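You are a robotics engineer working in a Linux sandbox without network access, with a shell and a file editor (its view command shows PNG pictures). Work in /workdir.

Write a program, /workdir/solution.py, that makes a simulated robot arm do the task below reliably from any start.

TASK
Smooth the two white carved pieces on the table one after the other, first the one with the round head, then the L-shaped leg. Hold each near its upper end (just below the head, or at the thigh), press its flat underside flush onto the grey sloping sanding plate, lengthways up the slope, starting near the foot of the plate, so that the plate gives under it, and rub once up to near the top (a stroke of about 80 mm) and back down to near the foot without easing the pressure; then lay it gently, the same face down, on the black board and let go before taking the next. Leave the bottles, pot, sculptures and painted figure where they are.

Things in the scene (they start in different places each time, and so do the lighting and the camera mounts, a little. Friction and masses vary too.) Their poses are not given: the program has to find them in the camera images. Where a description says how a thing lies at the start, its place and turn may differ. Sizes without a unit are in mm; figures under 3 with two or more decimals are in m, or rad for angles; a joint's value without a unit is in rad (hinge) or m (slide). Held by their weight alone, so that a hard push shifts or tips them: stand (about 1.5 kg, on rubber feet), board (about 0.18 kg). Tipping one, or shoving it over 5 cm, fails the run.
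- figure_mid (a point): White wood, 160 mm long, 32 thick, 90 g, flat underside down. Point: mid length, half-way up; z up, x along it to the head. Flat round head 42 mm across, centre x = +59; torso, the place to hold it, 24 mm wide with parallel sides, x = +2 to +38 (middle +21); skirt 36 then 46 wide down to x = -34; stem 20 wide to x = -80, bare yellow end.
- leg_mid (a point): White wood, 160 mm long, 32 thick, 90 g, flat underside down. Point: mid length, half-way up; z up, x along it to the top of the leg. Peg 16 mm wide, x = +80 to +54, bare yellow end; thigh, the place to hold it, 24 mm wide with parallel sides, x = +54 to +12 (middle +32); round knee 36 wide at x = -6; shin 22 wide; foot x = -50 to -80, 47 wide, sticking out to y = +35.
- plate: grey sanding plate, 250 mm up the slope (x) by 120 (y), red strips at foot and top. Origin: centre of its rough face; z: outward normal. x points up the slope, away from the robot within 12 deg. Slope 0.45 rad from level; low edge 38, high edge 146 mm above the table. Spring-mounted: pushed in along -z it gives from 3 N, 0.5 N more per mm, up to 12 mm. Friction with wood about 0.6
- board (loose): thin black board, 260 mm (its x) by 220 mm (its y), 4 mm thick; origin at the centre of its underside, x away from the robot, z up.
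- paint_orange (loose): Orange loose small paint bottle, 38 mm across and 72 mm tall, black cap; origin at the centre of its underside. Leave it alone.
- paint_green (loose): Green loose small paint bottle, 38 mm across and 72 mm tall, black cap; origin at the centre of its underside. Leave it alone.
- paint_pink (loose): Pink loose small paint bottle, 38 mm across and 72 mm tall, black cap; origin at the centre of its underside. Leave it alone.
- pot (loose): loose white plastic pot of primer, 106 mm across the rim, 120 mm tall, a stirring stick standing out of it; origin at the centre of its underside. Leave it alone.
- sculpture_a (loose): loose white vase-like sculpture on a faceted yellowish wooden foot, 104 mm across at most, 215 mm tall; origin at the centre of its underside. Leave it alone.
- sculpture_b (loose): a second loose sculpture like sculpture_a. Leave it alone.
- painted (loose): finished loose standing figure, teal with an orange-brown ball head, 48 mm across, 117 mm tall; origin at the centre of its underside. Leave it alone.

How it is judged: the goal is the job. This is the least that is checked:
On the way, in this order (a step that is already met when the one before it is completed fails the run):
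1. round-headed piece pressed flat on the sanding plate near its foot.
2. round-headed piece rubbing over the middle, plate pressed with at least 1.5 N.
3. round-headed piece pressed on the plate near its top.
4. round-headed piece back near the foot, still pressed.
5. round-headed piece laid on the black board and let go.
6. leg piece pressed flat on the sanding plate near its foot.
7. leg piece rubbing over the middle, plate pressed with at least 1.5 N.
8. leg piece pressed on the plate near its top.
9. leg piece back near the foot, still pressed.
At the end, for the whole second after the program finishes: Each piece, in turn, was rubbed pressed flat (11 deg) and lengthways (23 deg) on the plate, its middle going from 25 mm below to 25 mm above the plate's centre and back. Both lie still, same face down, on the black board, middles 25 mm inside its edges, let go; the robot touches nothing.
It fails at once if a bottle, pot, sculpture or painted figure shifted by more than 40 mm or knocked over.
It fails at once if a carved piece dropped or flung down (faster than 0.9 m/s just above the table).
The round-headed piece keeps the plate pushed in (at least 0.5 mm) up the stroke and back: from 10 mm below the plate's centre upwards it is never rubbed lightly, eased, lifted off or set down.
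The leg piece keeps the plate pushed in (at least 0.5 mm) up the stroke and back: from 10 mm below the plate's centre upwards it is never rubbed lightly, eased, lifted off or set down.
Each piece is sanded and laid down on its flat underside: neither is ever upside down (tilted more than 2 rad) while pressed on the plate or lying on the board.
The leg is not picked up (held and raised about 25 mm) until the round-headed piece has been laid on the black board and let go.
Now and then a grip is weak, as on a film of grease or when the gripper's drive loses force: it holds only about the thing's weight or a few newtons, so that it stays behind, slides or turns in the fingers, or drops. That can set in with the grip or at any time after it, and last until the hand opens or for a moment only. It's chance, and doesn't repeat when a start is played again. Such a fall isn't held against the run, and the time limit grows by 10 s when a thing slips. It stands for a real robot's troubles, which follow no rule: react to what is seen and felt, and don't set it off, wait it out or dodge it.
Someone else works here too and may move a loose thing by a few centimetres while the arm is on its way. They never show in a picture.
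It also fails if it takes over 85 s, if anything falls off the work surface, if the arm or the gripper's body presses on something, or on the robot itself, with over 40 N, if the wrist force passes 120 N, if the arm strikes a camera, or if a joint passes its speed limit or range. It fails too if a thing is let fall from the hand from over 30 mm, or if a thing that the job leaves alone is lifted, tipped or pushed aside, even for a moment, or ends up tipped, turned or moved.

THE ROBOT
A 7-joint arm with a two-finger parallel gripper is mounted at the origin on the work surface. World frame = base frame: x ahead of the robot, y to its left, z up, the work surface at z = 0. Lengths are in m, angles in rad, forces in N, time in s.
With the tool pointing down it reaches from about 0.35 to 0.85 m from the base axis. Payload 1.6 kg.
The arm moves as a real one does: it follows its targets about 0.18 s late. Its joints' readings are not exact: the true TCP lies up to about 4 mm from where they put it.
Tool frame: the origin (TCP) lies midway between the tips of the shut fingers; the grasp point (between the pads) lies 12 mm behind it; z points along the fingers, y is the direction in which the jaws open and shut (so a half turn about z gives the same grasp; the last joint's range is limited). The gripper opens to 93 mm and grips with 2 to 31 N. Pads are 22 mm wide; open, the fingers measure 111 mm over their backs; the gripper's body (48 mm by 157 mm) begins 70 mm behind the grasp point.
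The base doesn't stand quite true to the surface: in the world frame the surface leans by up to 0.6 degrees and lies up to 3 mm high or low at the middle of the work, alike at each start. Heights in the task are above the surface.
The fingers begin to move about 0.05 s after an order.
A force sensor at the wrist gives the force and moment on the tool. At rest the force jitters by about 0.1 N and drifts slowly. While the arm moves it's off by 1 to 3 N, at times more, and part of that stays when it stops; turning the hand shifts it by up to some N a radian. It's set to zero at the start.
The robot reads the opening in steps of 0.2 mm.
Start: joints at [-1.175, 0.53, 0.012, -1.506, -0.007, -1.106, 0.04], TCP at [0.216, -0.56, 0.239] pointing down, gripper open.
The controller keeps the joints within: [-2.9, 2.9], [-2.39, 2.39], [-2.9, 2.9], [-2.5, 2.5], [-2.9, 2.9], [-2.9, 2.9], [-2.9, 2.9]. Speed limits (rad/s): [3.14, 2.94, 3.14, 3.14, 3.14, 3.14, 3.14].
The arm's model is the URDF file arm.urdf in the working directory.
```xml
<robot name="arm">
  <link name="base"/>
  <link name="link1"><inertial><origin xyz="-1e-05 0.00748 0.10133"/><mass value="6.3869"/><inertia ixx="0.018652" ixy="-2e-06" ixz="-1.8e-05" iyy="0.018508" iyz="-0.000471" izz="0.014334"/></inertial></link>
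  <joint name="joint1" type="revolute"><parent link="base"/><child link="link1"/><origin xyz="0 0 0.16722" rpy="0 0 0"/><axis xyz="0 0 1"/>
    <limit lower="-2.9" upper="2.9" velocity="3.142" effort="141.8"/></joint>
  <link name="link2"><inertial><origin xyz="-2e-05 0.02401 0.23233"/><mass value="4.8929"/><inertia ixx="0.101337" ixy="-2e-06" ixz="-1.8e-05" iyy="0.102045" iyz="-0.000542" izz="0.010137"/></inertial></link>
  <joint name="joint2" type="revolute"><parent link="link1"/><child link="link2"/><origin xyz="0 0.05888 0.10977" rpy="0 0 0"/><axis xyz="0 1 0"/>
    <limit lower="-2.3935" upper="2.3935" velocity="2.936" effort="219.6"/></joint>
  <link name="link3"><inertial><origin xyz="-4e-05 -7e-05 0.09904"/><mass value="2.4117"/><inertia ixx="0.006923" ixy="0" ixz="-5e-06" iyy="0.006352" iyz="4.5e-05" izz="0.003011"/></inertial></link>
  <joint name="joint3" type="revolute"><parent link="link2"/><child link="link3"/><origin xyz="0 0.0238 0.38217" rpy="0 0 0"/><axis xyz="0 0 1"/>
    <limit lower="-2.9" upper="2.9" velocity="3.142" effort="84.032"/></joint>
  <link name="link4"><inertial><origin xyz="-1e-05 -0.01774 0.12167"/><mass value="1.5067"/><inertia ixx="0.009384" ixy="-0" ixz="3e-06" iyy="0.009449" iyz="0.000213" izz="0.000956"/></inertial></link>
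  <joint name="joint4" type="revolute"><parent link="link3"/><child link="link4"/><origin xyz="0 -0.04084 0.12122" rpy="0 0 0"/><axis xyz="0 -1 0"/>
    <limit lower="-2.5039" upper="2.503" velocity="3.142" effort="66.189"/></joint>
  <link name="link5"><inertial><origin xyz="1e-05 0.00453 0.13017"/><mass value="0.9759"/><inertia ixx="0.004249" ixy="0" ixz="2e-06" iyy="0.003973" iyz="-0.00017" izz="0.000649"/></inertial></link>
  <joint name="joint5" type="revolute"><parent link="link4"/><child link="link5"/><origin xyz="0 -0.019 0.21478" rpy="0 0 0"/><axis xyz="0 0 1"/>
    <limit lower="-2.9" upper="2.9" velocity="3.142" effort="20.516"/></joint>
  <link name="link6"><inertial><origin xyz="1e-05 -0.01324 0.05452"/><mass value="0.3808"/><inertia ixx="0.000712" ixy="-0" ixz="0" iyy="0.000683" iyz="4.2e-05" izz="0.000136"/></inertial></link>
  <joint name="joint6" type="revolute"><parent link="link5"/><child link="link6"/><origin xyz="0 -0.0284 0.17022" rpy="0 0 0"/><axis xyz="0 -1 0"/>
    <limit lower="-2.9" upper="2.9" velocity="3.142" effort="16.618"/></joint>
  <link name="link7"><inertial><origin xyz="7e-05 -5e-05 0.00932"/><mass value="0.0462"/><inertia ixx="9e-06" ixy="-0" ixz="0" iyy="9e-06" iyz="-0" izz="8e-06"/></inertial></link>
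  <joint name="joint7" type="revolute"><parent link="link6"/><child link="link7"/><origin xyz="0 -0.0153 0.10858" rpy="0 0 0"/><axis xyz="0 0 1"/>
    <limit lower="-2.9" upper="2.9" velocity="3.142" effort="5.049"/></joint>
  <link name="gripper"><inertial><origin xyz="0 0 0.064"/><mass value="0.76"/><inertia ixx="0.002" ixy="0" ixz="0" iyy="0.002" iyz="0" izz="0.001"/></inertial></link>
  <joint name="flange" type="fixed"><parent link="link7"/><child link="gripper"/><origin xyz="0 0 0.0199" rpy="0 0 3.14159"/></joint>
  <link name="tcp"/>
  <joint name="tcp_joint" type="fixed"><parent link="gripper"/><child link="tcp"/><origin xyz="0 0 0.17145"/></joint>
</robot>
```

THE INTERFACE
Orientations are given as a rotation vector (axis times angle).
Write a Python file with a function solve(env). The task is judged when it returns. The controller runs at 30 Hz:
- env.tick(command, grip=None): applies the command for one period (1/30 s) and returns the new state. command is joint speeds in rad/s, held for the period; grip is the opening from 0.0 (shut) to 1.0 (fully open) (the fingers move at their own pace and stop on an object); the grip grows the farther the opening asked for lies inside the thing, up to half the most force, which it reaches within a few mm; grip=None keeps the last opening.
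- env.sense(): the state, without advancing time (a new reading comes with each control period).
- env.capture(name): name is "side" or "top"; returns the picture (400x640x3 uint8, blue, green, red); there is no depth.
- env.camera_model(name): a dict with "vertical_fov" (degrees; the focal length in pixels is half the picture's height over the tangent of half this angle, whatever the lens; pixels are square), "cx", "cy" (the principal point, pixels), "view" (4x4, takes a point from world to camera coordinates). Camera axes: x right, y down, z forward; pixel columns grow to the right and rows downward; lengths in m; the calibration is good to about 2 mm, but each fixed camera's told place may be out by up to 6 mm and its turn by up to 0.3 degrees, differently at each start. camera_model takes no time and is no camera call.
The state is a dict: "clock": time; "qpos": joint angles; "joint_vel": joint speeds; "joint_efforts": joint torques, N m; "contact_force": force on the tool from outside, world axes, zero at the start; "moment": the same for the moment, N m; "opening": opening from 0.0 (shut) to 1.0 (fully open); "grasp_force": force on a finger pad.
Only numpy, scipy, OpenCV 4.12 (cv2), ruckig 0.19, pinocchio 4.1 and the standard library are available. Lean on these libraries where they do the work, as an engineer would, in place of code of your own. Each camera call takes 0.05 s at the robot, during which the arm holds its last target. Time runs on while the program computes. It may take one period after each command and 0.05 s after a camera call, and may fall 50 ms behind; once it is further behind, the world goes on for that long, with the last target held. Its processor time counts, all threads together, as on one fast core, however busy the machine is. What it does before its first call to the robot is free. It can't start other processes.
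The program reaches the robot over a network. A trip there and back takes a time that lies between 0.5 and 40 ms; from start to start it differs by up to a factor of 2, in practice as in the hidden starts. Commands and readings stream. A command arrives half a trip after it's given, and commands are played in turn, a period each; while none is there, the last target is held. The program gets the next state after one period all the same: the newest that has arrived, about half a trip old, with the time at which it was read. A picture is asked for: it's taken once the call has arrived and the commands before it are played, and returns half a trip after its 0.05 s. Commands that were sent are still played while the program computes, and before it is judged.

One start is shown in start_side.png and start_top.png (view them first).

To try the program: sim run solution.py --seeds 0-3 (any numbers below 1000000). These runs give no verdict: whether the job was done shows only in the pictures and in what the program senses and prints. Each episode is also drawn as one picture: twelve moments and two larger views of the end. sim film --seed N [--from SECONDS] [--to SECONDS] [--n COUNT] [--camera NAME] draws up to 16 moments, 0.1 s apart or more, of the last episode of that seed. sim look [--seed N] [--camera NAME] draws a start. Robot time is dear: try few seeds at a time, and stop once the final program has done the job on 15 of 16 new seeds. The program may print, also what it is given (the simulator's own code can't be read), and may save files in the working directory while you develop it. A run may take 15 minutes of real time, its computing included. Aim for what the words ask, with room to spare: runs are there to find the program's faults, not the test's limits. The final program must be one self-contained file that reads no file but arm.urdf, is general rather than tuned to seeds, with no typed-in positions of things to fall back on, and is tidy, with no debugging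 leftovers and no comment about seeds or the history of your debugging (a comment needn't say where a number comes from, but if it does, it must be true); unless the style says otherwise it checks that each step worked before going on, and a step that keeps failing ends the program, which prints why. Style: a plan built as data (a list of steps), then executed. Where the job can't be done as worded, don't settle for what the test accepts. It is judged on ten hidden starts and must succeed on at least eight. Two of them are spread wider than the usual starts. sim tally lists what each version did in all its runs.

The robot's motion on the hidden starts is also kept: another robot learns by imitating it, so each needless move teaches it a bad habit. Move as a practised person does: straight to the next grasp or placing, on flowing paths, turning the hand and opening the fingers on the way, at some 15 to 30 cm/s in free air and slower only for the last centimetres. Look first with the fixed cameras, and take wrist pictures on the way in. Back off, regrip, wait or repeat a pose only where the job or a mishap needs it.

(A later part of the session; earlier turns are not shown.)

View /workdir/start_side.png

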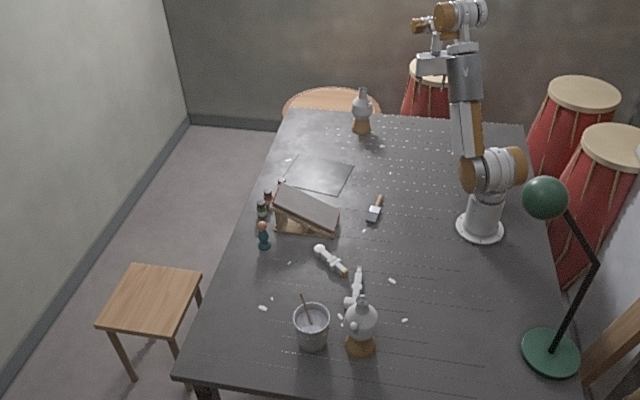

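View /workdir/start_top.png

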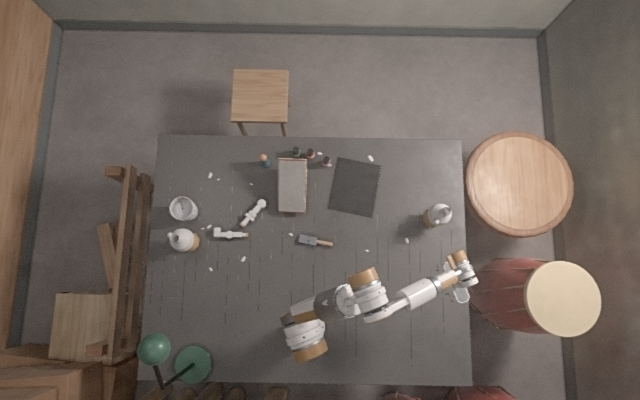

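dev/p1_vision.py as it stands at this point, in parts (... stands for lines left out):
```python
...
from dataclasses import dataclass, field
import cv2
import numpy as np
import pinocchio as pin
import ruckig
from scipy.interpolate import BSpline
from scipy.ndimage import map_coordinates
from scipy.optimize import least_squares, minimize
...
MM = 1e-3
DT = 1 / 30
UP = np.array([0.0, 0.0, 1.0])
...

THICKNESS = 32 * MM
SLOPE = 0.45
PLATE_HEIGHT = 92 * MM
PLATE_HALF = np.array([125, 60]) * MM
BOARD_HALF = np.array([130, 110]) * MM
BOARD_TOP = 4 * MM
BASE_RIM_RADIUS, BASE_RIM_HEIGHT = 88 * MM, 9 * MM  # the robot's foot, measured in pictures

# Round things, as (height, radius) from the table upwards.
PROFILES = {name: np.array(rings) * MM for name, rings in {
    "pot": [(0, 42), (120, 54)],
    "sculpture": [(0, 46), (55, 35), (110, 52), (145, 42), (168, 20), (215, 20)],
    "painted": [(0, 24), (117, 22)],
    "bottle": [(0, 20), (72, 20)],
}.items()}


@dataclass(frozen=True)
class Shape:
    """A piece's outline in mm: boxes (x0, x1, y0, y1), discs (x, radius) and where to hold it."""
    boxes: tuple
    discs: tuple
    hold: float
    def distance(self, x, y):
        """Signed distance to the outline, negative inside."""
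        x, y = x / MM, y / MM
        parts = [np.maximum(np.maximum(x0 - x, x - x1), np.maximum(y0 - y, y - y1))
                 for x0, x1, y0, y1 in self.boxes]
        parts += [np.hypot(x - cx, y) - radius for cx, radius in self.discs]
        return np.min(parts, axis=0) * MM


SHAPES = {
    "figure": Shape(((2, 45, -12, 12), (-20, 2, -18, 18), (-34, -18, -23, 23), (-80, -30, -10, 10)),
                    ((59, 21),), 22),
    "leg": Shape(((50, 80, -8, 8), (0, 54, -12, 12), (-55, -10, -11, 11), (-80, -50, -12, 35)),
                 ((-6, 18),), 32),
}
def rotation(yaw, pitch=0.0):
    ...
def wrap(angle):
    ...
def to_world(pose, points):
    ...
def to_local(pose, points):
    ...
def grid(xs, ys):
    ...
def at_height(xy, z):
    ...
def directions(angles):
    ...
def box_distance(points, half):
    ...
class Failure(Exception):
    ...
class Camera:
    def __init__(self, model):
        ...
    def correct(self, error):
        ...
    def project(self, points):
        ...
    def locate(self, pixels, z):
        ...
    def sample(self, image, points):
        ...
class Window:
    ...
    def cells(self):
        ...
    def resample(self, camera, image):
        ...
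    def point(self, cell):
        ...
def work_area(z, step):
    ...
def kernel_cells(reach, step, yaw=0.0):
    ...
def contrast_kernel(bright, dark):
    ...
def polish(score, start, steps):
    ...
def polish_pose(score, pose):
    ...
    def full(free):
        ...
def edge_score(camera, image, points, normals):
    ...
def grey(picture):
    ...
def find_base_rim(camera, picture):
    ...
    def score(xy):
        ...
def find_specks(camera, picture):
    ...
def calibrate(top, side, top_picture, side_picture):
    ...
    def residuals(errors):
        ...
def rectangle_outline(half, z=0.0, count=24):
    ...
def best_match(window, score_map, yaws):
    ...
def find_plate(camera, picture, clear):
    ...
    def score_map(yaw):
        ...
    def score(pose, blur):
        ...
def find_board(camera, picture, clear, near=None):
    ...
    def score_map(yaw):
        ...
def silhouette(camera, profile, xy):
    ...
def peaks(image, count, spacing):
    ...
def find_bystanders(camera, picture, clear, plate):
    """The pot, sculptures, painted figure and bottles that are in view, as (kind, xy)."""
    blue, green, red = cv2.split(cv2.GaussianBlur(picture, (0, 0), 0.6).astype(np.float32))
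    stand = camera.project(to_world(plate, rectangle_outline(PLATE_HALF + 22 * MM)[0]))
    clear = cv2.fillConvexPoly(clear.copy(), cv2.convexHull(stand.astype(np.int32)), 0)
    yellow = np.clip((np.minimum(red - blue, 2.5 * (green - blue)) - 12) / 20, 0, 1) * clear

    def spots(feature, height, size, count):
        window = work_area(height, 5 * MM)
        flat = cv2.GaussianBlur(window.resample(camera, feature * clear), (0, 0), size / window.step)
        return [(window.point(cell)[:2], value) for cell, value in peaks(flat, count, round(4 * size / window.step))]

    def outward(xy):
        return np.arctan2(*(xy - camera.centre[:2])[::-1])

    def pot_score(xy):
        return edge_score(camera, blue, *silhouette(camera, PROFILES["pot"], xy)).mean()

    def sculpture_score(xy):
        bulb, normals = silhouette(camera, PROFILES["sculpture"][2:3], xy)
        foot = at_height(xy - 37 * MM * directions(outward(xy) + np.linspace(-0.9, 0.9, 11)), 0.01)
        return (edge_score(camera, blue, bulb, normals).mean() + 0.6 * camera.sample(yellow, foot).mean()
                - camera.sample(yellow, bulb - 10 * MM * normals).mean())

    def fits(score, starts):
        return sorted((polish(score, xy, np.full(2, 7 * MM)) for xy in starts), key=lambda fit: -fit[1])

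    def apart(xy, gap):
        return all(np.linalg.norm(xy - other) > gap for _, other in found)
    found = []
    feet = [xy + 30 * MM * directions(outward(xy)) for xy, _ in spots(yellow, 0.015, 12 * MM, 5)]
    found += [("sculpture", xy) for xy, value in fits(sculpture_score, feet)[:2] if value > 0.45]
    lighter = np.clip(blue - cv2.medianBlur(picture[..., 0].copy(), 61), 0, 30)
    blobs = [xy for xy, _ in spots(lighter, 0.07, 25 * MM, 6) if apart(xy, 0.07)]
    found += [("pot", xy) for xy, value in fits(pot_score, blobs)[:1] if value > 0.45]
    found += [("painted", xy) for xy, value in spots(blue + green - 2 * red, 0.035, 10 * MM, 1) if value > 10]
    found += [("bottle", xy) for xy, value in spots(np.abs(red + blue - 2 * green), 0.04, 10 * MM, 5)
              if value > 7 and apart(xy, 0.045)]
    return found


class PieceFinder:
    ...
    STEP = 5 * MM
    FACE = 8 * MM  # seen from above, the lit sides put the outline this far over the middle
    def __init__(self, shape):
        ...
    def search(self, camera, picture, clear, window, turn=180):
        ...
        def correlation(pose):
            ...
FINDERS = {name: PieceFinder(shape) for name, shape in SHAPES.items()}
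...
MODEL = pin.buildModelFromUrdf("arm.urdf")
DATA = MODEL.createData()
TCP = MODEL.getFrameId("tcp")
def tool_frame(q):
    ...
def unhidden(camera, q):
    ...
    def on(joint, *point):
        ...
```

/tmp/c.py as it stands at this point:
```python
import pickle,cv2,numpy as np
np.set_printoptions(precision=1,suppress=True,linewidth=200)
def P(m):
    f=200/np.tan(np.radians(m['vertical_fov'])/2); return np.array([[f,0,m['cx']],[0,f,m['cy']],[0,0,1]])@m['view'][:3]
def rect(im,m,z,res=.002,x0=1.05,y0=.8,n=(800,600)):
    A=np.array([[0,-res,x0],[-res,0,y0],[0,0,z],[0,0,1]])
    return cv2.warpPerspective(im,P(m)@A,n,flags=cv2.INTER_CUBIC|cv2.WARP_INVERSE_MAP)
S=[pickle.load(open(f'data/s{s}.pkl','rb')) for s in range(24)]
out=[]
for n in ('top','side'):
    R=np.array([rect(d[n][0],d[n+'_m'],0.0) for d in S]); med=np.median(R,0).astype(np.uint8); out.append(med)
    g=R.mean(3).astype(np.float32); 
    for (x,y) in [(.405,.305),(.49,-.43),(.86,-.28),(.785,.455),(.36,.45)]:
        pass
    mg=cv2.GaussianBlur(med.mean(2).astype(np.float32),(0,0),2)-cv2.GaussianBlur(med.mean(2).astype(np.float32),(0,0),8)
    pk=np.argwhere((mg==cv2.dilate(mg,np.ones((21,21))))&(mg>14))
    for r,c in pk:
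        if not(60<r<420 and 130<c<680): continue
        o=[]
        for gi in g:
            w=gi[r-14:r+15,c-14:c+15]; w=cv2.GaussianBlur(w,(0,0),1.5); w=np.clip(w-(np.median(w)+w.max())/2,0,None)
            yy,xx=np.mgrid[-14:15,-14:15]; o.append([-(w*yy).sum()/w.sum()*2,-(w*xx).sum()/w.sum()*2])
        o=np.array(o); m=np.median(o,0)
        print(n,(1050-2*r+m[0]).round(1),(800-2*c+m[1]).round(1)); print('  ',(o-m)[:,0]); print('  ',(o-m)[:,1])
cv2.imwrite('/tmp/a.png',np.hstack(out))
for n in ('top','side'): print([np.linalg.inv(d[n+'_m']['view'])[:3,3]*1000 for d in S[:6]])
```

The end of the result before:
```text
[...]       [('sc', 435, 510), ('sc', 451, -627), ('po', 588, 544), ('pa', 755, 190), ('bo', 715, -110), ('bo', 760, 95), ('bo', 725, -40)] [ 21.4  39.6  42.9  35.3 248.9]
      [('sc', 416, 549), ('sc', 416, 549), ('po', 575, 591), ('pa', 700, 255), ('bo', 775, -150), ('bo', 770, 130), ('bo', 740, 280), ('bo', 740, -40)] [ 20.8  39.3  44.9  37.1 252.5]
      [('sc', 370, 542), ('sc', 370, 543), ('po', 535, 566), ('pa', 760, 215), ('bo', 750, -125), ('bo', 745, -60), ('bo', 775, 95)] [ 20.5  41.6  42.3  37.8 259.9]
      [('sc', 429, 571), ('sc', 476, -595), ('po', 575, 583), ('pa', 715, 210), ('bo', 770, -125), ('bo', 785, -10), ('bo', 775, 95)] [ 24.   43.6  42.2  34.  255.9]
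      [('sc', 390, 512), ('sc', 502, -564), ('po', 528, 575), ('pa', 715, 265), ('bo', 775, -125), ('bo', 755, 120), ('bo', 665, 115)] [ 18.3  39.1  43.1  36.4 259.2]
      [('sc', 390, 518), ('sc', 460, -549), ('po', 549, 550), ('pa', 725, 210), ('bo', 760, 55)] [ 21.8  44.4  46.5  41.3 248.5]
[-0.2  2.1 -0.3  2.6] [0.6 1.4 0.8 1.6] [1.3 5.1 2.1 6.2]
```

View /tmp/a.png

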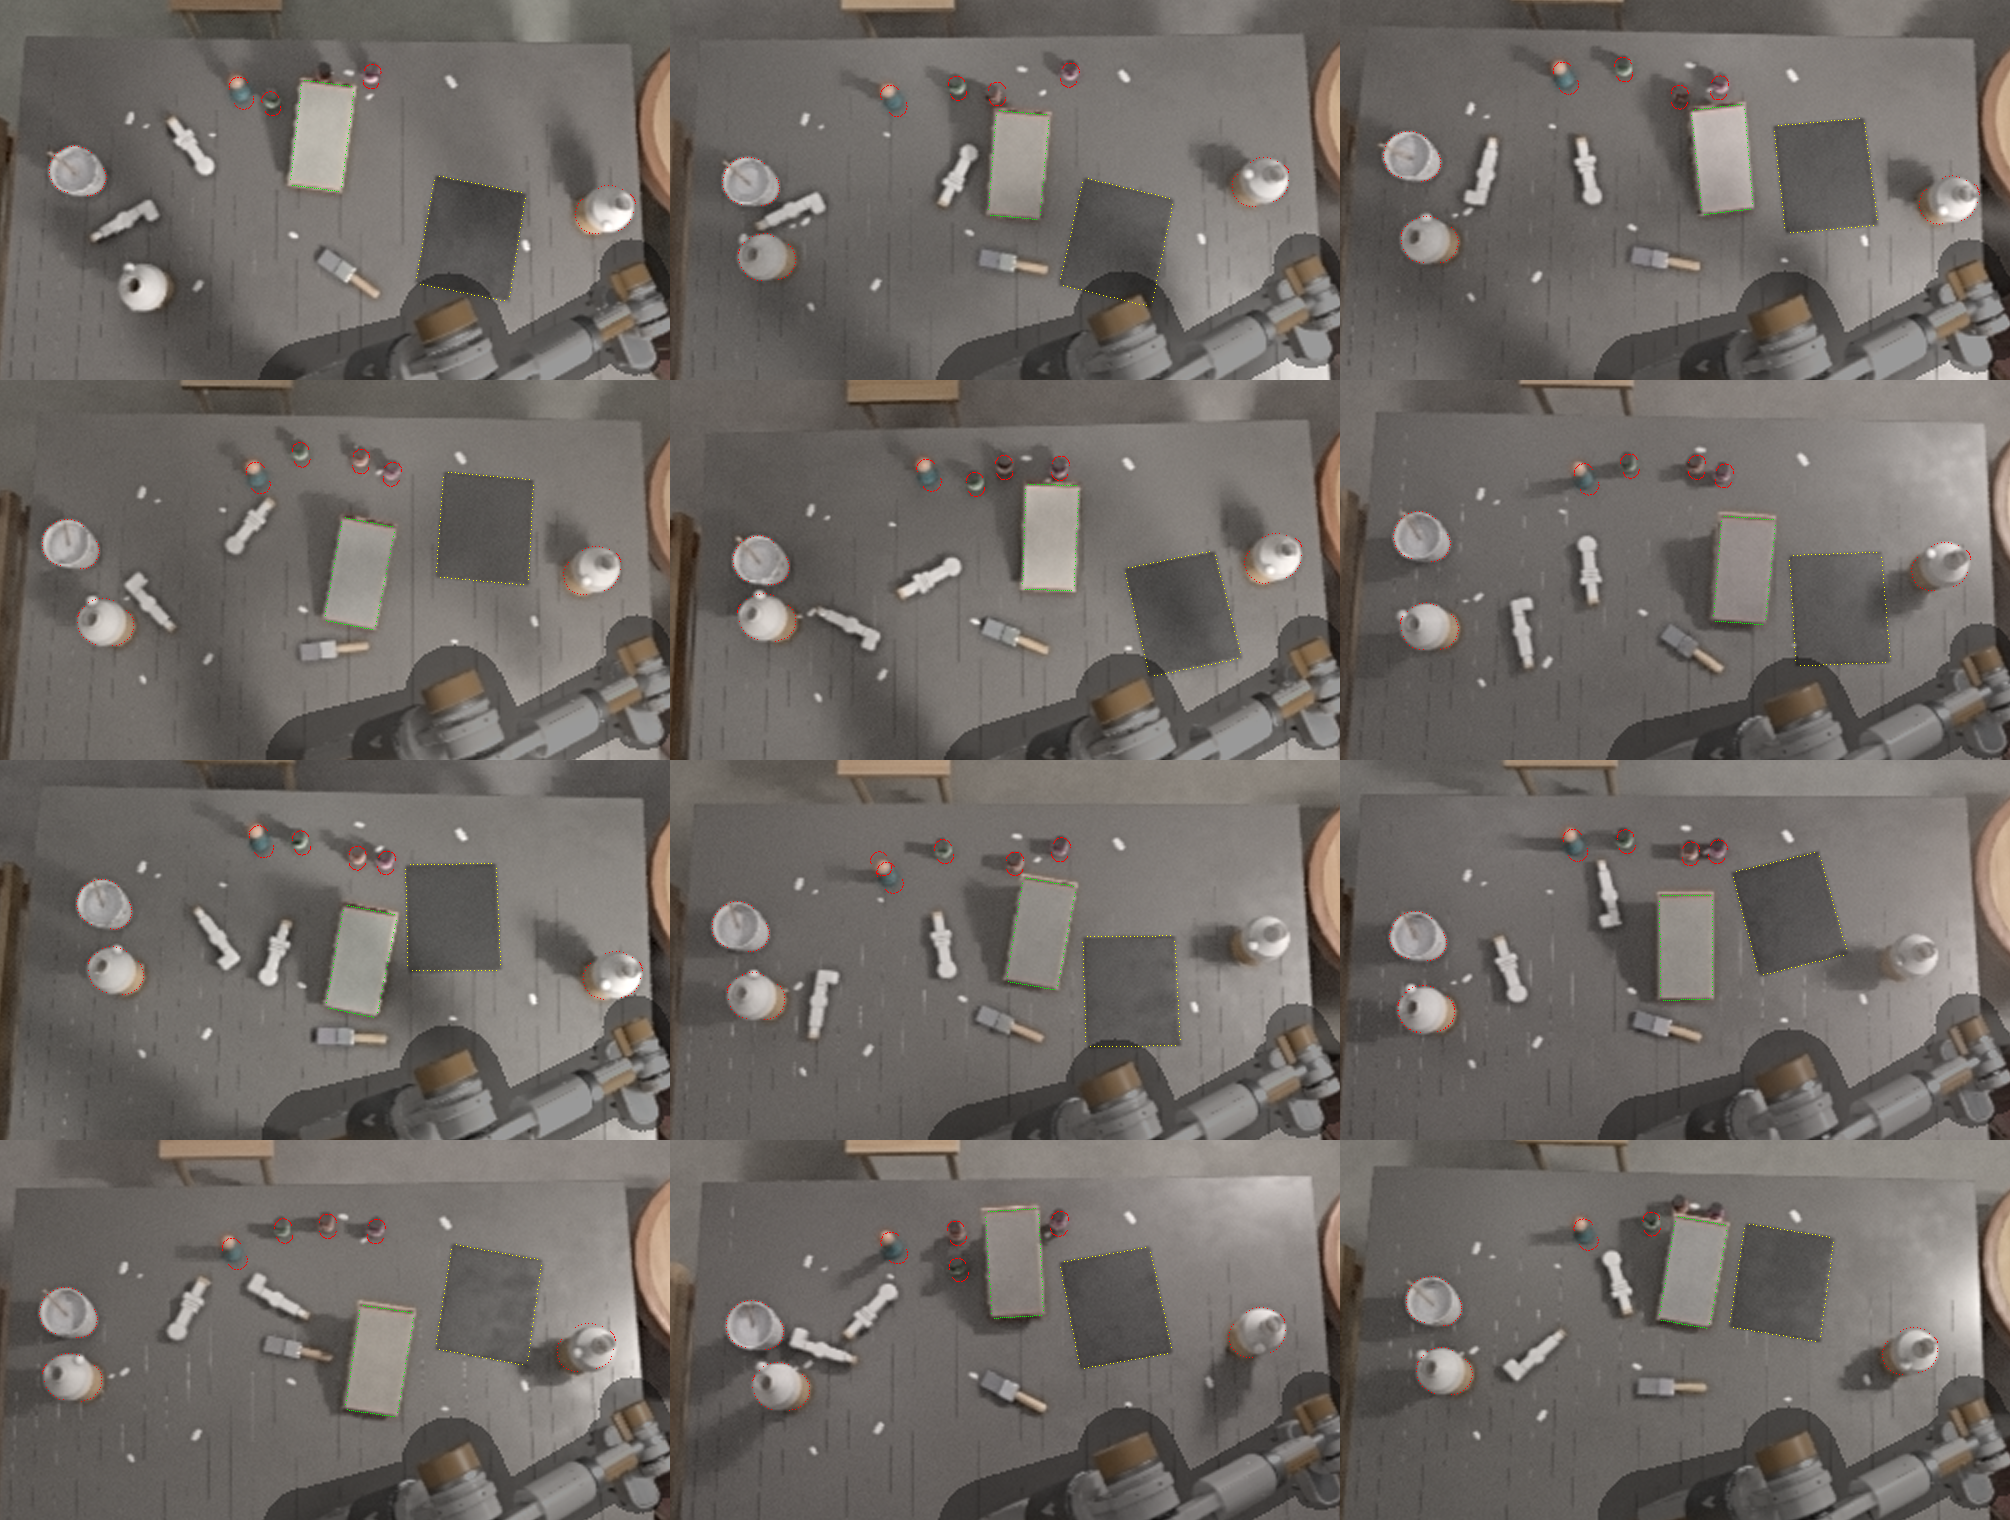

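```bash
cd /workdir; python3 - <<'E'
s=open('dev/p1_vision.py').read()
s=s.replace("88 * MM, 9 * MM","88 * MM, 11.5 * MM")
s=s.replace('''    found += [("sculpture", xy) for xy, value in fits(sculpture_score, feet)[:2] if value > 0.45]
''','''    for xy, value in fits(sculpture_score, feet):
        if value > 0.45 and len(found) < 2 and apart(xy, 0.08):
            found.append(("sculpture", xy))
''').replace("12 * MM, 5)]","12 * MM, 6)]").replace("apart(xy, 0.045)","apart(xy, 0.05)")
s=s.replace("""        return [(window.point(cell)[:2], value) for cell, value in peaks(flat, count, round(4 * size / window.step))]""","""        spacing = round(4 * size / window.step)
        return [(window.point(cell)[:2], value) for cell, value in peaks(flat, count, spacing)]""")
open('dev/p1_vision.py','w').write(s)
E
OMP_NUM_THREADS=1 python3 /tmp/h.py | cut -c1-100
cat > dev/p2_motion.py <<'E'


# A hand pose is (x, y, z, yaw, pitch) of the grasp point: x along the pads, z up the fingers.
HAND_IN_TOOL = pin.SE3(np.diag([1.0, -1.0, -1.0]), np.array([0, 0, -12 * MM]))
JOINT_RANGE = np.array([2.9, 2.39, 2.9, 2.5, 2.9, 2.9, 2.9])
JOINT_SPEED = 2.4
FULL_OPENING = 93 * MM
READY_OPENING = 52 * MM


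def hand_frame(q):
    return tool_frame(q) * HAND_IN_TOOL


def solve_joints(pose, q, rounds):
    """Joint angles for a hand pose, from q on. The elbow stays upright unless the last joint
    nears the end of its range."""
    goal = pin.SE3(rotation(*pose[3:]), pose[:3]) * HAND_IN_TOOL.inverse()
    for _ in range(rounds):
        tool = tool_frame(q)
        error = np.r_[goal.translation - tool.translation, pin.log3(goal.rotation @ tool.rotation.T)]
        jacobian = pin.computeFrameJacobian(MODEL, DATA, q, TCP, pin.LOCAL_WORLD_ALIGNED)
        excess = max(abs(q[6]) - 2.0, 0.0)
        pull = np.array([0, 0, q[2], 0, 0.3 * q[4], 0, 4 * excess ** 3 * np.sign(q[6])])
        stiffness = np.array([0, 0, 1, 0, 0.3, 0, 12 * excess ** 2]) + 0.1
        step = np.linalg.solve(1e5 * jacobian.T @ jacobian + np.diag(stiffness), 1e5 * jacobian.T @ error - pull)
        q = q + step * min(1.0, 0.5 / (np.abs(step).max() + 1e-12))
    return q


def strain(pose):
    """How awkward a hand pose is for the arm: 0 if easy, large if it is out of range."""
    azimuth = np.arctan2(pose[1], pose[0])
    q = solve_joints(pose, np.array([azimuth, 0.5, 0, -1.6, 0, -1.0, azimuth - pose[3]]), 8)
    miss = np.linalg.norm(hand_frame(q).translation - pose[:3])
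    near_limit = np.maximum(np.abs(q) - (JOINT_RANGE - 0.15), 0).sum()
    return 60 * near_limit + 1000 * max(miss - MM, 0) + 6 * max(q[5] + 0.25, 0) + max(abs(q[2]) - 0.2, 0)


def hand_points():
    """Points on the fingers, the gripper's body and the wrist, in the hand's frame."""
    finger = READY_OPENING / 2 / MM + 9
    points = [(x, y * finger, z) for x in (-11, 11) for y in (-1, 1) for z in (-10, 20)]
    points += [(x, y * (finger + 24), 58) for x in (-18, 18) for y in (-1, 1)]
    for z in (70, 100, 130, 160):
        points += [(24 * x, 24 * y + 55 * np.sign(y), z) for x, y in directions(np.arange(0.5, 10) * np.pi / 5)]
        points += [(x, y, z) for x in (-24, 24) for y in (-30, 0, 30)]
    points += [(30 * x, 30 * y, z) for x, y in directions(np.arange(6) * np.pi / 3) for z in (195, 235)]
    return np.array(points) * MM


HAND_POINTS = hand_points()


@dataclass(frozen=True)
class Grip:
    """How the hand sits on a piece: the grasp point in the piece's frame and the hand's tilt."""
    name: str
    along: float
    height: float
    tilt: float

    def hand(self, piece):
        """The hand's pose for a pose of the piece."""
        return np.r_[to_world(piece, [self.along, 0, self.height]), piece[3], piece[4] + self.tilt]

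    def piece(self, hand):
        """The piece's pose for a pose of the hand."""
        turned = np.r_[hand[:4], hand[4] - self.tilt]
        return np.r_[to_world(turned, [-self.along, 0, -self.height]), turned[3:]]

    def points(self):
        """Points on the hand and the held piece's underside, in the hand's frame."""
        under = at_height(SHAPES[self.name].corners(), -THICKNESS / 2)
        return np.vstack([HAND_POINTS, to_world(self.piece(np.zeros(5)), under)])


# ---------------------------------------------------------------- the scene and paths through it

@dataclass
class Scene:
    """Where things are. A piece's pose is that of its middle, half-way up."""
    plate: np.ndarray
    board: np.ndarray
    bystanders: list
    pieces: dict

    def clearance(self, points, without=None):
        """Each point's distance to the nearest thing, leaving out one piece."""
        z = points[..., 2]
        on_plate = to_local(self.plate, points)
        footprint = to_local(np.r_[self.plate[:4], 0], points)[..., :2] - [5 * MM, 0]
        gaps = [np.maximum(box_distance(footprint, np.array([122, 68]) * MM), on_plate[..., 2])]
        for kind, xy in self.bystanders:
            heights, radii = PROFILES[kind].T
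            aside = np.hypot(points[..., 0] - xy[0], points[..., 1] - xy[1]) - np.interp(z, heights, radii)
            gaps.append(np.maximum(aside, z - heights[-1] - STICK * (kind == "pot")))
        for name, pose in self.pieces.items():
            if name != without:
                x, y, above = np.moveaxis(to_local(pose, points), -1, 0)
                gaps.append(np.maximum(SHAPES[name].distance(x, y), above - THICKNESS / 2))
        return np.min(gaps, axis=0)

    def room(self, poses, points, without=None):
        """The least clearance of points carried by the hand, for each of several hand poses."""
        return self.clearance(np.array([to_world(pose, points) for pose in poses]), without).min(axis=-1)

    def on_plate(self, along, depth):
        """The pose of a piece lying lengthways on the plate, pushed in by depth."""
        return np.r_[to_world(self.plate, [along, 0, THICKNESS / 2 - depth]), self.plate[3:]]


def moved(pose, shift):
    return pose + np.r_[shift, 0, 0]


class Path:
    """A smooth curve of hand poses, by distance; turning counts as distance too."""
    METRIC = np.array([1, 1, 1, 0.17, 0.2])

    def __init__(self, controls):
        degree = min(3, len(controls) - 1)
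        knots = np.r_[[0] * degree, np.linspace(0, 1, len(controls) - degree + 1), [1] * degree]
        self.poses = BSpline(knots, np.array(controls), degree)(np.linspace(0, 1, 300))
        steps = np.linalg.norm(np.diff(self.poses, axis=0) * self.METRIC, axis=1)
        self.distances = np.r_[0, np.cumsum(steps + 1e-9)]
        self.length = self.distances[-1]

    def at(self, distance):
        return np.stack([np.interp(distance, self.distances, column) for column in self.poses.T], axis=-1)


def arch(start, leave, goal, arrive, height):
    """A path that leaves and arrives along the given directions and passes at about this height."""
    def column(pose, direction):
        rise = max(height - pose[2], 0.04)
        return [pose, moved(pose, direction * 0.4 * rise), moved(pose, direction * 0.5 * rise + UP * 0.5 * rise)]
    first, last = column(start, leave), column(goal, arrive)[::-1]
    across = [first[-1] + share * (last[0] - first[-1]) for share in (0.25, 0.75)]
    for pose, share in zip(across, (0.25, 0.75)):
        radius = np.hypot(*first[-1][:2]) * (1 - share) + np.hypot(*last[0][:2]) * share
        pose[:2] *= max(1.0, min(radius, 0.46) / np.hypot(*pose[:2]))
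    return Path(first + across + last)


def plan_path(scene, start, leave, goal, arrive, points, without=None):
    """The lowest arch that keeps clear of everything, or else the one that comes least close."""
    tried = []
    for height in np.arange(0.08, 0.33, 0.03):
        path = arch(start, leave, goal, arrive, height)
        distances = np.linspace(0, path.length, 8 + int(path.length / 0.03))
        room = scene.room(path.at(distances), points, without)
        from_end = np.minimum(room[0] + 0.15 * distances, room[-1] + 0.15 * distances[::-1])
        shortfall = np.max(np.minimum(from_end - 4 * MM, 25 * MM) - room)
        if shortfall <= 0:
            return path
        tried.append((shortfall + 0.01 * height, path))
    return min(tried, key=lambda attempt: attempt[0])[1]


STROKE = 80 * MM
PRESS_DEPTH = 6 * MM


def choose_grip(scene, name):
    """The grip, and the hand's pose for it, that best clears the neighbours and suits the arm
    both at the piece and on the plate."""
    piece, options = scene.pieces[name].copy(), []
    azimuth = np.arctan2(piece[1], piece[0])
    for tilt in (0, -0.12, 0.12, -0.24, 0.24, -0.36, 0.36, -0.48, 0.48):
        grip = Grip(name, SHAPES[name].hold * MM + 4 * MM * np.sin(tilt), 6 * MM + 8 * MM * abs(tilt), tilt)
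        cost = 4 * abs(tilt)
        if options and cost > min(option[0] for option in options):
            break
        room = scene.room([moved(grip.hand(piece), UP * rise) for rise in (0, 0.03)], HAND_POINTS, name).min()
        cost += max(16 * MM - room, 0) / (3 * MM)
        cost += max(strain(grip.hand(scene.on_plate(end * STROKE / 2, PRESS_DEPTH))) for end in (-1, 1))
        for turn in wrap(piece[3] - azimuth) + np.array([0, -2, 2]) * np.pi:
            if abs(turn) < np.pi + 0.1:
                hand = grip.hand(np.r_[piece[:3], azimuth + turn, piece[4]])
                options.append((cost + strain(hand) + 0.2 * abs(hand[3] - scene.plate[3]), grip, hand))
    return min(options, key=lambda option: option[0])[1:]


def choose_place(scene, grip, side):
    """Where to lay the held piece: lengthways on the right (-1) or left (+1) half of the board."""
    options = []
    for x in (0, -20, 20):
        for y in (42, 30, 54, 18):
            spot = to_world(scene.board, [x * MM, side * y * MM, THICKNESS / 2])
            piece = np.r_[spot, scene.board[3], 0]
            cost = abs(x) / 40 + abs(y - 42) / 20
            if not options or cost < min(option[0] for option in options):
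                room = scene.room([grip.hand(piece)], grip.points(), grip.name)[0]
                options.append((cost + max(18 * MM - room, 0) / (3 * MM) + strain(grip.hand(piece)), piece))
    return min(options, key=lambda option: option[0])[1]
E
python3 - <<'E'
s=open('/workdir/dev/p1_vision.py').read()
s=s.replace('''        return np.min(parts, axis=0) * MM
''','''        return np.min(parts, axis=0) * MM

    def corners(self):
        """Points on the outline that span the piece."""
        points = [(x, y) for x0, x1, y0, y1 in self.boxes for x in (x0, x1) for y in (y0, y1)]
        points += [(cx + radius * x, radius * y) for cx, radius in self.discs
                   for x, y in directions(np.arange(8) * np.pi / 4)]
        return np.array(points) * MM
''').replace('''}.items()}
''','''}.items()}
STICK = 85 * MM  # how far the stirring stick stands out of the pot
''')
open('/workdir/dev/p1_vision.py','w').write(s)
E
cat > /tmp/i.py <<'E'
import sys,time,pickle,glob
exec(open('dev/p1_vision.py').read()+open('dev/p2_motion.py').read())
np.set_printoptions(precision=2,suppress=True,linewidth=220)
for s in range(24):
    d=pickle.load(open(f'data/s{s}.pkl','rb')); top,side=Camera(d['top_m']),Camera(d['side_m']); pic=d['top'][0]
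    calibrate(top,side,pic,d['side'][0]); q=d['state']['qpos']; clear=unhidden(top,q)
    pl=find_plate(top,pic,clear)[0]
    sc=Scene(pl,find_board(top,pic,clear)[0],find_bystanders(top,pic,clear,pl),{k:f.search(top,pic,clear,work_area(.024,.005))[0] for k,f in FINDERS.items()})
    pickle.dump((sc.plate,sc.board,sc.bystanders,sc.pieces),open(f'data/scene{s}.pkl','wb'))
E
OMP_NUM_THREADS=1 python3 /tmp/i.py
cat > /tmp/j.py <<'E'
import sys,time,pickle,glob
exec(open('dev/p1_vision.py').read()+open('dev/p2_motion.py').read())
np.set_printoptions(precision=2,suppress=True,linewidth=220)
for s in range(24):
    sc=Scene(*pickle.load(open(f'data/scene{s}.pkl','rb'))); q=np.array([-1.175, 0.53, 0.012, -1.506, -0.007, -1.106, 0.04])
    H=hand_frame(q); cur=np.r_[H.translation,np.arctan2(H.rotation[1,0],H.rotation[0,0]),0]
    for name,side in (('figure',-1),('leg',1)):
        t=time.process_time(); g,h=choose_grip(sc,name); t1=time.process_time()-t
        foot=g.hand(sc.on_plate(-.04,-.006)); N=rotation(*sc.plate[3:])[:,2]; lay=choose_place(sc,g,side); out=[]; Q=[];V=[]
        for a,l,b,ar,pts,wo in ((cur,UP,h,UP,HAND_POINTS,None if 0 else name),(h,UP,foot,N,g.points(),name),(foot,N,g.hand(lay),UP,g.points(),name)):
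            t=time.process_time(); p=plan_path(sc,a,l,b,ar,pts,wo); t=time.process_time()-t
            P=p.at(np.arange(0,p.length,.28/30)); r=sc.room(P,pts,wo)
            for x in P: qn=solve_joints(x,q,2); V.append(abs(qn-q)*30); q=qn; Q.append(q)
            out.append(f'L{p.length:.2f} z{P[:,2].max():.2f} r{r.min()*1e3:3.0f} t{t*1e3:2.0f}')
        print(s,name[:3],f'tilt {g.tilt:5.2f} yaw {h[3]:5.2f} room {sc.room([h],HAND_POINTS,name)[0]*1e3:3.0f} t{t1*1e3:2.0f}',' | '.join(out),np.abs(Q).max(0)[2:],np.max(Q,0)[5].round(2),np.max(V).round(1),np.max(V,0).argmax())
        sc.pieces[name]=lay; cur=g.hand(lay)
E
OMP_NUM_THREADS=1 python3 /tmp/j.py
```

```text
      [('sc', 389, 577), ('sc', 471, -616), ('po', 588, 606), ('pa', 730, 210), ('bo', 755, -70), ('
      [('sc', 289, 450), ('sc', 550, -562), ('po', 579, 589), ('pa', 755, 225), ('bo', 720, -110), (
      [('sc', 392, 506), ('sc', 548, -612), ('po', 539, 584), ('pa', 745, 255), ('bo', 770, -165), (
      [('sc', 405, 504), ('sc', 510, -595), ('po', 539, 566), ('pa', 770, 180), ('bo', 785, -115), (
      [('sc', 414, 557), ('sc', 528, -623), ('po', 545, 544), ('pa', 735, 165), ('bo', 760, -160), (
      [('sc', 419, 560), ('sc', 541, -611), ('po', 544, 614), ('pa', 700, 180), ('bo', 765, -135), (
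      [('sc', 361, 602), ('sc', 538, -620), ('po', 564, 585), ('pa', 770, 240), ('bo', 735, -140), (
      [('sc', 395, 564), ('sc', 542, -565), ('po', 518, 606), ('pa', 745, 265), ('bo', 785, -105), (
      [('sc', 414, 561), ('sc', 553, -578), ('po', 547, 558), ('pa', 765, 165), ('bo', 765, -150), (
      [('sc', 407, 516), ('sc', 502, -625), ('po', 566, 626), ('pa', 740, 240), ('bo', 780, -90), ('
      [('sc', 376, 535), ('sc', 550, -610), ('po', 576, 609), ('pa', 760, 205), ('bo', 760, -155), (
      [('sc', 358, 530), ('sc', 505, -636), ('po', 549, 546), ('pa', 705, 235), ('bo', 755, -110), (
      [('sc', 475, -634), ('sc', 294, 404), ('po', 552, 573), ('pa', 750, 210), ('bo', 800, -100), (
      [('sc', 361, 538), ('sc', 523, -593), ('po', 532, 579), ('pa', 730, 255), ('bo', 795, -165), (
      [('sc', 373, 536), ('sc', 490, -644), ('po', 561, 588), ('pa', 765, 250), ('bo', 755, -120), (
      [('sc', 374, 527), ('sc', 511, -587), ('po', 551, 617), ('pa', 725, 195), ('bo', 745, -125), (
      [('sc', 429, 553), ('sc', 541, -612), ('po', 560, 569), ('pa', 760, 185), ('bo', 745, 70), ('b
      [('sc', 369, 558), ('sc', 529, -603), ('po', 573, 587), ('pa', 725, 220), ('bo', 745, -105), (
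      [('sc', 435, 508), ('sc', 451, -629), ('po', 587, 542), ('pa', 755, 190), ('bo', 710, -110), (
      [('sc', 416, 547), ('sc', 546, -615), ('po', 575, 589), ('pa', 700, 255), ('bo', 775, -155), (
      [('sc', 370, 540), ('sc', 488, -569), ('po', 535, 564), ('pa', 760, 210), ('bo', 750, -125), (
      [('sc', 429, 569), ('sc', 475, -597), ('po', 574, 581), ('pa', 715, 210), ('bo', 770, -130), (
      [('sc', 389, 510), ('sc', 501, -567), ('po', 527, 573), ('pa', 715, 265), ('bo', 775, -125), (
      [('sc', 390, 516), ('sc', 459, -552), ('po', 549, 548), ('pa', 725, 210), ('bo', 760, 50)] [ 2
[-0.5  0.1 -0.6  0.6] [0.6 1.4 0.8 1.6] [1.7 3.  2.4 4. ]
0 fig tilt -0.24 yaw  1.57 room 101 t 5 L1.13 z0.28 r 60 t 1 | L0.65 z0.14 r  9 t 2 | L0.59 z0.20 r  6 t 5 [0.05 2.18 0.18 1.46 0.7 ] -0.3 1.2 3
0 leg tilt -0.24 yaw -0.98 room  62 t 5 L0.84 z0.20 r 17 t 5 | L0.39 z0.15 r 10 t 3 | L0.51 z0.20 r  6 t 4 [0.08 2.15 0.27 1.49 0.9 ] -0.32 1.7 6
1 fig tilt -0.12 yaw -0.06 room  57 t 5 L1.04 z0.28 r 27 t 1 | L0.65 z0.20 r 14 t 5 | L0.48 z0.17 r  6 t 4 [0.16 2.21 0.34 1.23 0.74] -0.21 1.6 6
1 leg tilt -0.12 yaw  1.98 room  20 t 5 L1.17 z0.20 r 17 t 6 | L0.72 z0.14 r 12 t11 | L0.48 z0.20 r  6 t 4 [0.14 2.18 0.32 1.27 1.02] -0.23 1.2 3
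2 fig tilt -0.24 yaw -2.39 room  17 t 4 L0.99 z0.28 r 17 t 1 | L0.58 z0.14 r 10 t 2 | L0.42 z0.15 r  6 t 2 [0.23 2.14 0.56 1.15 2.45] -0.3 1.9 6
2 leg tilt -0.12 yaw -2.18 room 141 t 6 L0.85 z0.14 r 17 t 3 | L0.55 z0.14 r 13 t 1 | L0.35 z0.15 r  6 t 3 [0.24 2.17 0.47 1.05 2.44] -0.17 2.5 6
3 fig tilt -0.12 yaw -2.12 room  46 t 5 L0.99 z0.28 r 33 t 1 | L0.57 z0.15 r 14 t 3 | L0.48 z0.14 r  6 t 1 [0.14 2.11 0.29 1.15 2.4 ] -0.24 2.4 6
3 leg tilt -0.12 yaw  0.65 room  59 t 3 L0.84 z0.17 r 17 t 4 | L0.41 z0.17 r 13 t 3 | L0.40 z0.14 r  6 t 1 [0.03 2.   0.06 1.12 0.4 ] -0.26 1.2 5
4 fig tilt  0.12 yaw -0.89 room  -1 t 8 L0.94 z0.28 r -1 t 3 | L0.45 z0.17 r -1 t 3 | L0.46 z0.17 r  6 t 3 [0.36 2.28 0.42 1.15 1.27] 0.23 3.3 6
4 leg tilt -0.12 yaw  2.34 room  38 t 5 L1.07 z0.17 r 17 t 4 | L0.70 z0.14 r  9 t 1 | L0.46 z0.20 r  6 t 8 [0.06 2.12 0.14 1.2  1.36] -0.19 1.3 6
5 fig tilt -0.12 yaw  1.24 room 100 t 3 L1.12 z0.28 r 51 t 1 | L0.54 z0.14 r 11 t 2 | L0.40 z0.14 r  6 t 2 [0.03 2.1  0.07 1.15 0.55] -0.31 0.8 5
5 leg tilt -0.12 yaw -0.60 room  23 t 3 L0.57 z0.11 r 16 t 2 | L0.33 z0.15 r 14 t 2 | L0.33 z0.15 r  6 t 1 [0.03 1.87 0.09 0.99 0.76] -0.33 1.3 6
6 fig tilt -0.12 yaw -2.16 room  38 t 4 L1.14 z0.28 r 35 t 1 | L0.67 z0.14 r  9 t 1 | L0.44 z0.14 r  6 t 1 [0.44 2.24 0.6  1.15 2.57] -0.23 2.1 6
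6 leg tilt -0.12 yaw  1.15 room 113 t 3 L0.86 z0.14 r 17 t 3 | L0.48 z0.15 r  9 t 2 | L0.36 z0.14 r  6 t 1 [0.04 2.01 0.07 1.03 0.55] -0.26 0.9 6
7 fig tilt -0.24 yaw -2.43 room  56 t 6 L1.10 z0.28 r 35 t 6 | L0.71 z0.20 r 11 t 5 | L0.56 z0.20 r  6 t 4 [0.25 2.27 0.46 1.26 2.5 ] -0.25 1.4 6
7 leg tilt -0.24 yaw  0.76 room  35 t 4 L0.98 z0.23 r 17 t 6 | L0.52 z0.15 r 11 t 2 | L0.49 z0.20 r  6 t 4 [0.07 2.25 0.14 1.49 0.45] -0.27 1.3 6
8 fig tilt -0.12 yaw  3.65 room  60 t 8 L1.33 z0.28 r 50 t 1 | L0.91 z0.17 r  8 t 5 | L0.48 z0.17 r  6 t 4 [0.32 2.26 0.49 1.15 2.5 ] -0.16 1.1 5
8 leg tilt -0.12 yaw -2.74 room 154 t 8 L0.96 z0.17 r 17 t 4 | L0.69 z0.15 r 12 t 3 | L0.41 z0.17 r  6 t 3 [0.6  2.24 0.76 1.18 2.6 ] -0.18 3.6 6
9 fig tilt -0.24 yaw -2.02 room  16 t 7 L1.13 z0.28 r 13 t 1 | L0.64 z0.14 r  7 t10 | L0.49 z0.14 r  6 t 1 [0.12 2.14 0.38 1.28 2.41] -0.45 1.9 6
9 leg tilt -0.12 yaw  0.65 room  96 t 3 L0.90 z0.14 r 17 t 3 | L0.43 z0.14 r  7 t 1 | L0.44 z0.15 r  6 t 2 [0.04 1.98 0.13 1.33 0.68] -0.29 0.9 5
10 fig tilt -0.12 yaw -0.34 room  74 t 3 L1.03 z0.28 r 32 t 1 | L0.37 z0.15 r  8 t 2 | L0.50 z0.14 r  6 t 2 [0.09 1.98 0.17 1.15 0.72] -0.34 1.2 6
10 leg tilt -0.36 yaw -2.25 room   6 t 8 L1.00 z0.11 r  2 t10 | L0.62 z0.15 r  3 t 9 | L0.42 z0.15 r  6 t 2 [0.22 1.9  0.66 1.31 2.46] -0.24 1.4 6
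11 fig tilt -0.24 yaw -1.22 room  50 t 6 L0.92 z0.28 r 25 t 3 | L0.58 z0.20 r 14 t 4 | L0.58 z0.20 r  6 t 4 [0.08 2.32 0.25 1.38 1.24] -0.22 1.3 6
11 leg tilt -0.24 yaw -2.21 room  38 t 7 L1.11 z0.23 r 17 t 7 | L0.72 z0.17 r 14 t 4 | L0.53 z0.20 r  6 t 4 [0.15 2.29 0.37 1.48 2.44] -0.25 1.9 6
12 fig tilt -0.12 yaw -2.49 room  68 t 5 L1.06 z0.28 r 49 t 1 | L0.59 z0.14 r 12 t 2 | L0.51 z0.14 r  6 t 1 [0.44 2.04 0.56 1.15 2.6 ] -0.31 2.1 6
12 leg tilt -0.48 yaw  2.13 room  17 t 8 L1.08 z0.11 r 14 t10 | L0.98 z0.29 r 10 t 9 | L0.44 z0.15 r  6 t 1 [0.11 1.99 0.37 1.52 0.94] -0.76 0.6 0
13 fig tilt  0.12 yaw -0.46 room   7 t 9 L0.88 z0.28 r  7 t 3 | L0.35 z0.17 r  7 t 3 | L0.39 z0.14 r  6 t 1 [0.24 2.26 0.29 1.15 0.79] 0.21 3.2 6
13 leg tilt -0.24 yaw  2.03 room -43 t 8 L1.00 z0.08 r-45 t11 | L0.74 z0.14 r-46 t10 | L0.34 z0.15 r  6 t 2 [0.06 2.11 0.19 1.06 0.96] -0.33 0.9 5
14 fig tilt -0.12 yaw  3.38 room 154 t 6 L1.19 z0.28 r 61 t 1 | L0.84 z0.20 r 11 t 5 | L0.39 z0.14 r  6 t 2 [0.46 2.11 0.59 1.15 2.59] -0.3 1.2 6
14 leg tilt -0.12 yaw -0.15 room  38 t 3 L1.04 z0.17 r 17 t 4 | L0.63 z0.14 r  7 t 1 | L0.35 z0.15 r  6 t 2 [0.1  1.99 0.24 1.19 0.75] -0.32 1.3 6
15 fig tilt -0.24 yaw  2.50 room  83 t 7 L1.16 z0.28 r 28 t 2 | L0.75 z0.20 r 13 t10 | L0.62 z0.20 r  6 t 5 [0.12 2.2  0.26 1.52 1.82] -0.28 1.4 6
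15 leg tilt -0.24 yaw -2.35 room  16 t 8 L1.18 z0.20 r 14 t11 | L0.66 z0.14 r  7 t 1 | L0.56 z0.20 r  6 t 4 [0.55 2.17 0.76 1.53 2.6 ] -0.31 1.9 6
16 fig tilt -0.12 yaw -1.09 room 127 t 3 L0.87 z0.28 r 59 t 1 | L0.43 z0.14 r 11 t 2 | L0.44 z0.14 r  6 t 1 [0.05 2.04 0.14 1.15 1.26] -0.27 2.1 6
16 leg tilt -0.12 yaw  1.13 room  51 t 3 L1.02 z0.14 r 17 t 3 | L0.63 z0.14 r 12 t 1 | L0.38 z0.14 r  6 t 1 [0.03 2.   0.1  0.96 0.83] -0.29 0.9 6
17 fig tilt -0.24 yaw  0.15 room  76 t 4 L0.94 z0.28 r 54 t 1 | L0.47 z0.14 r  7 t 2 | L0.41 z0.15 r  6 t 3 [0.04 2.09 0.15 1.15 0.62] -0.36 1.0 5
17 leg tilt -0.12 yaw  3.40 room  98 t 7 L1.17 z0.17 r 17 t 5 | L0.87 z0.15 r  8 t 3 | L0.33 z0.15 r  6 t 3 [0.1  2.15 0.31 1.1  2.3 ] -0.21 1.4 6
18 fig tilt -0.12 yaw  2.86 room  30 t 8 L1.12 z0.28 r 30 t 3 | L0.76 z0.20 r 11 t 5 | L0.56 z0.20 r  6 t 4 [0.1  2.34 0.23 1.2  2.29] -0.06 2.4 6
18 leg tilt -0.24 yaw  0.69 room  96 t 4 L0.95 z0.23 r 17 t 6 | L0.50 z0.15 r 14 t 2 | L0.55 z0.23 r  6 t 5 [0.02 2.23 0.07 1.38 0.44] -0.28 1.2 3
19 fig tilt -0.24 yaw -2.95 room  64 t 8 L0.89 z0.28 r 32 t 1 | L0.61 z0.14 r 13 t 2 | L0.38 z0.14 r  6 t 2 [0.44 2.11 0.79 1.16 2.54] -0.3 2.2 6
19 leg tilt -0.24 yaw  3.03 room  17 t 6 L1.04 z0.11 r 14 t11 | L0.83 z0.14 r 13 t10 | L0.33 z0.15 r  6 t 2 [0.17 2.15 0.36 1.01 1.8 ] -0.35 1.1 6
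20 fig tilt -0.24 yaw  3.49 room  71 t 6 L1.31 z0.28 r 67 t 1 | L0.86 z0.17 r 11 t 5 | L0.50 z0.17 r  6 t 3 [0.11 2.2  0.43 1.34 2.37] -0.21 1.3 6
20 leg tilt -0.24 yaw  0.23 room  16 t 5 L0.81 z0.23 r 17 t 6 | L0.51 z0.20 r  7 t 4 | L0.48 z0.20 r  6 t 4 [0.03 2.13 0.12 1.54 0.61] -0.34 1.3 3
21 fig tilt -0.24 yaw  2.69 room 110 t 7 L1.23 z0.28 r 46 t 1 | L0.82 z0.17 r  9 t 5 | L0.60 z0.20 r  6 t 5 [0.11 2.26 0.26 1.51 1.86] -0.26 1.4 3
21 leg tilt -0.24 yaw -2.09 room  77 t 5 L0.88 z0.20 r 17 t 4 | L0.63 z0.20 r 14 t 4 | L0.55 z0.20 r  6 t 4 [0.11 2.24 0.27 1.57 1.96] -0.28 2.0 6
22 fig tilt -0.12 yaw -0.74 room  61 t 3 L1.02 z0.28 r 57 t 1 | L0.46 z0.14 r  9 t 2 | L0.38 z0.14 r  6 t 2 [0.03 2.03 0.11 1.15 1.13] -0.35 1.5 6
22 leg tilt -0.12 yaw -1.87 room  35 t 3 L0.94 z0.14 r 17 t 3 | L0.63 z0.14 r  9 t 1 | L0.31 z0.15 r  6 t 2 [0.11 1.81 0.26 1.09 2.38] -0.38 2.0 6
23 fig tilt -0.12 yaw  0.33 room  45 t 3 L0.95 z0.28 r 25 t 2 | L0.35 z0.15 r  6 t 2 | L0.45 z0.17 r  6 t 3 [0.04 1.93 0.08 1.23 0.25] -0.29 1.1 5
23 leg tilt -0.12 yaw -0.79 room 154 t 3 L0.80 z0.14 r 17 t 3 | L0.46 z0.14 r  6 t 1 | L0.38 z0.17 r  6 t 3 [0.05 1.9  0.15 1.22 1.22] -0.32 1.3 5
```

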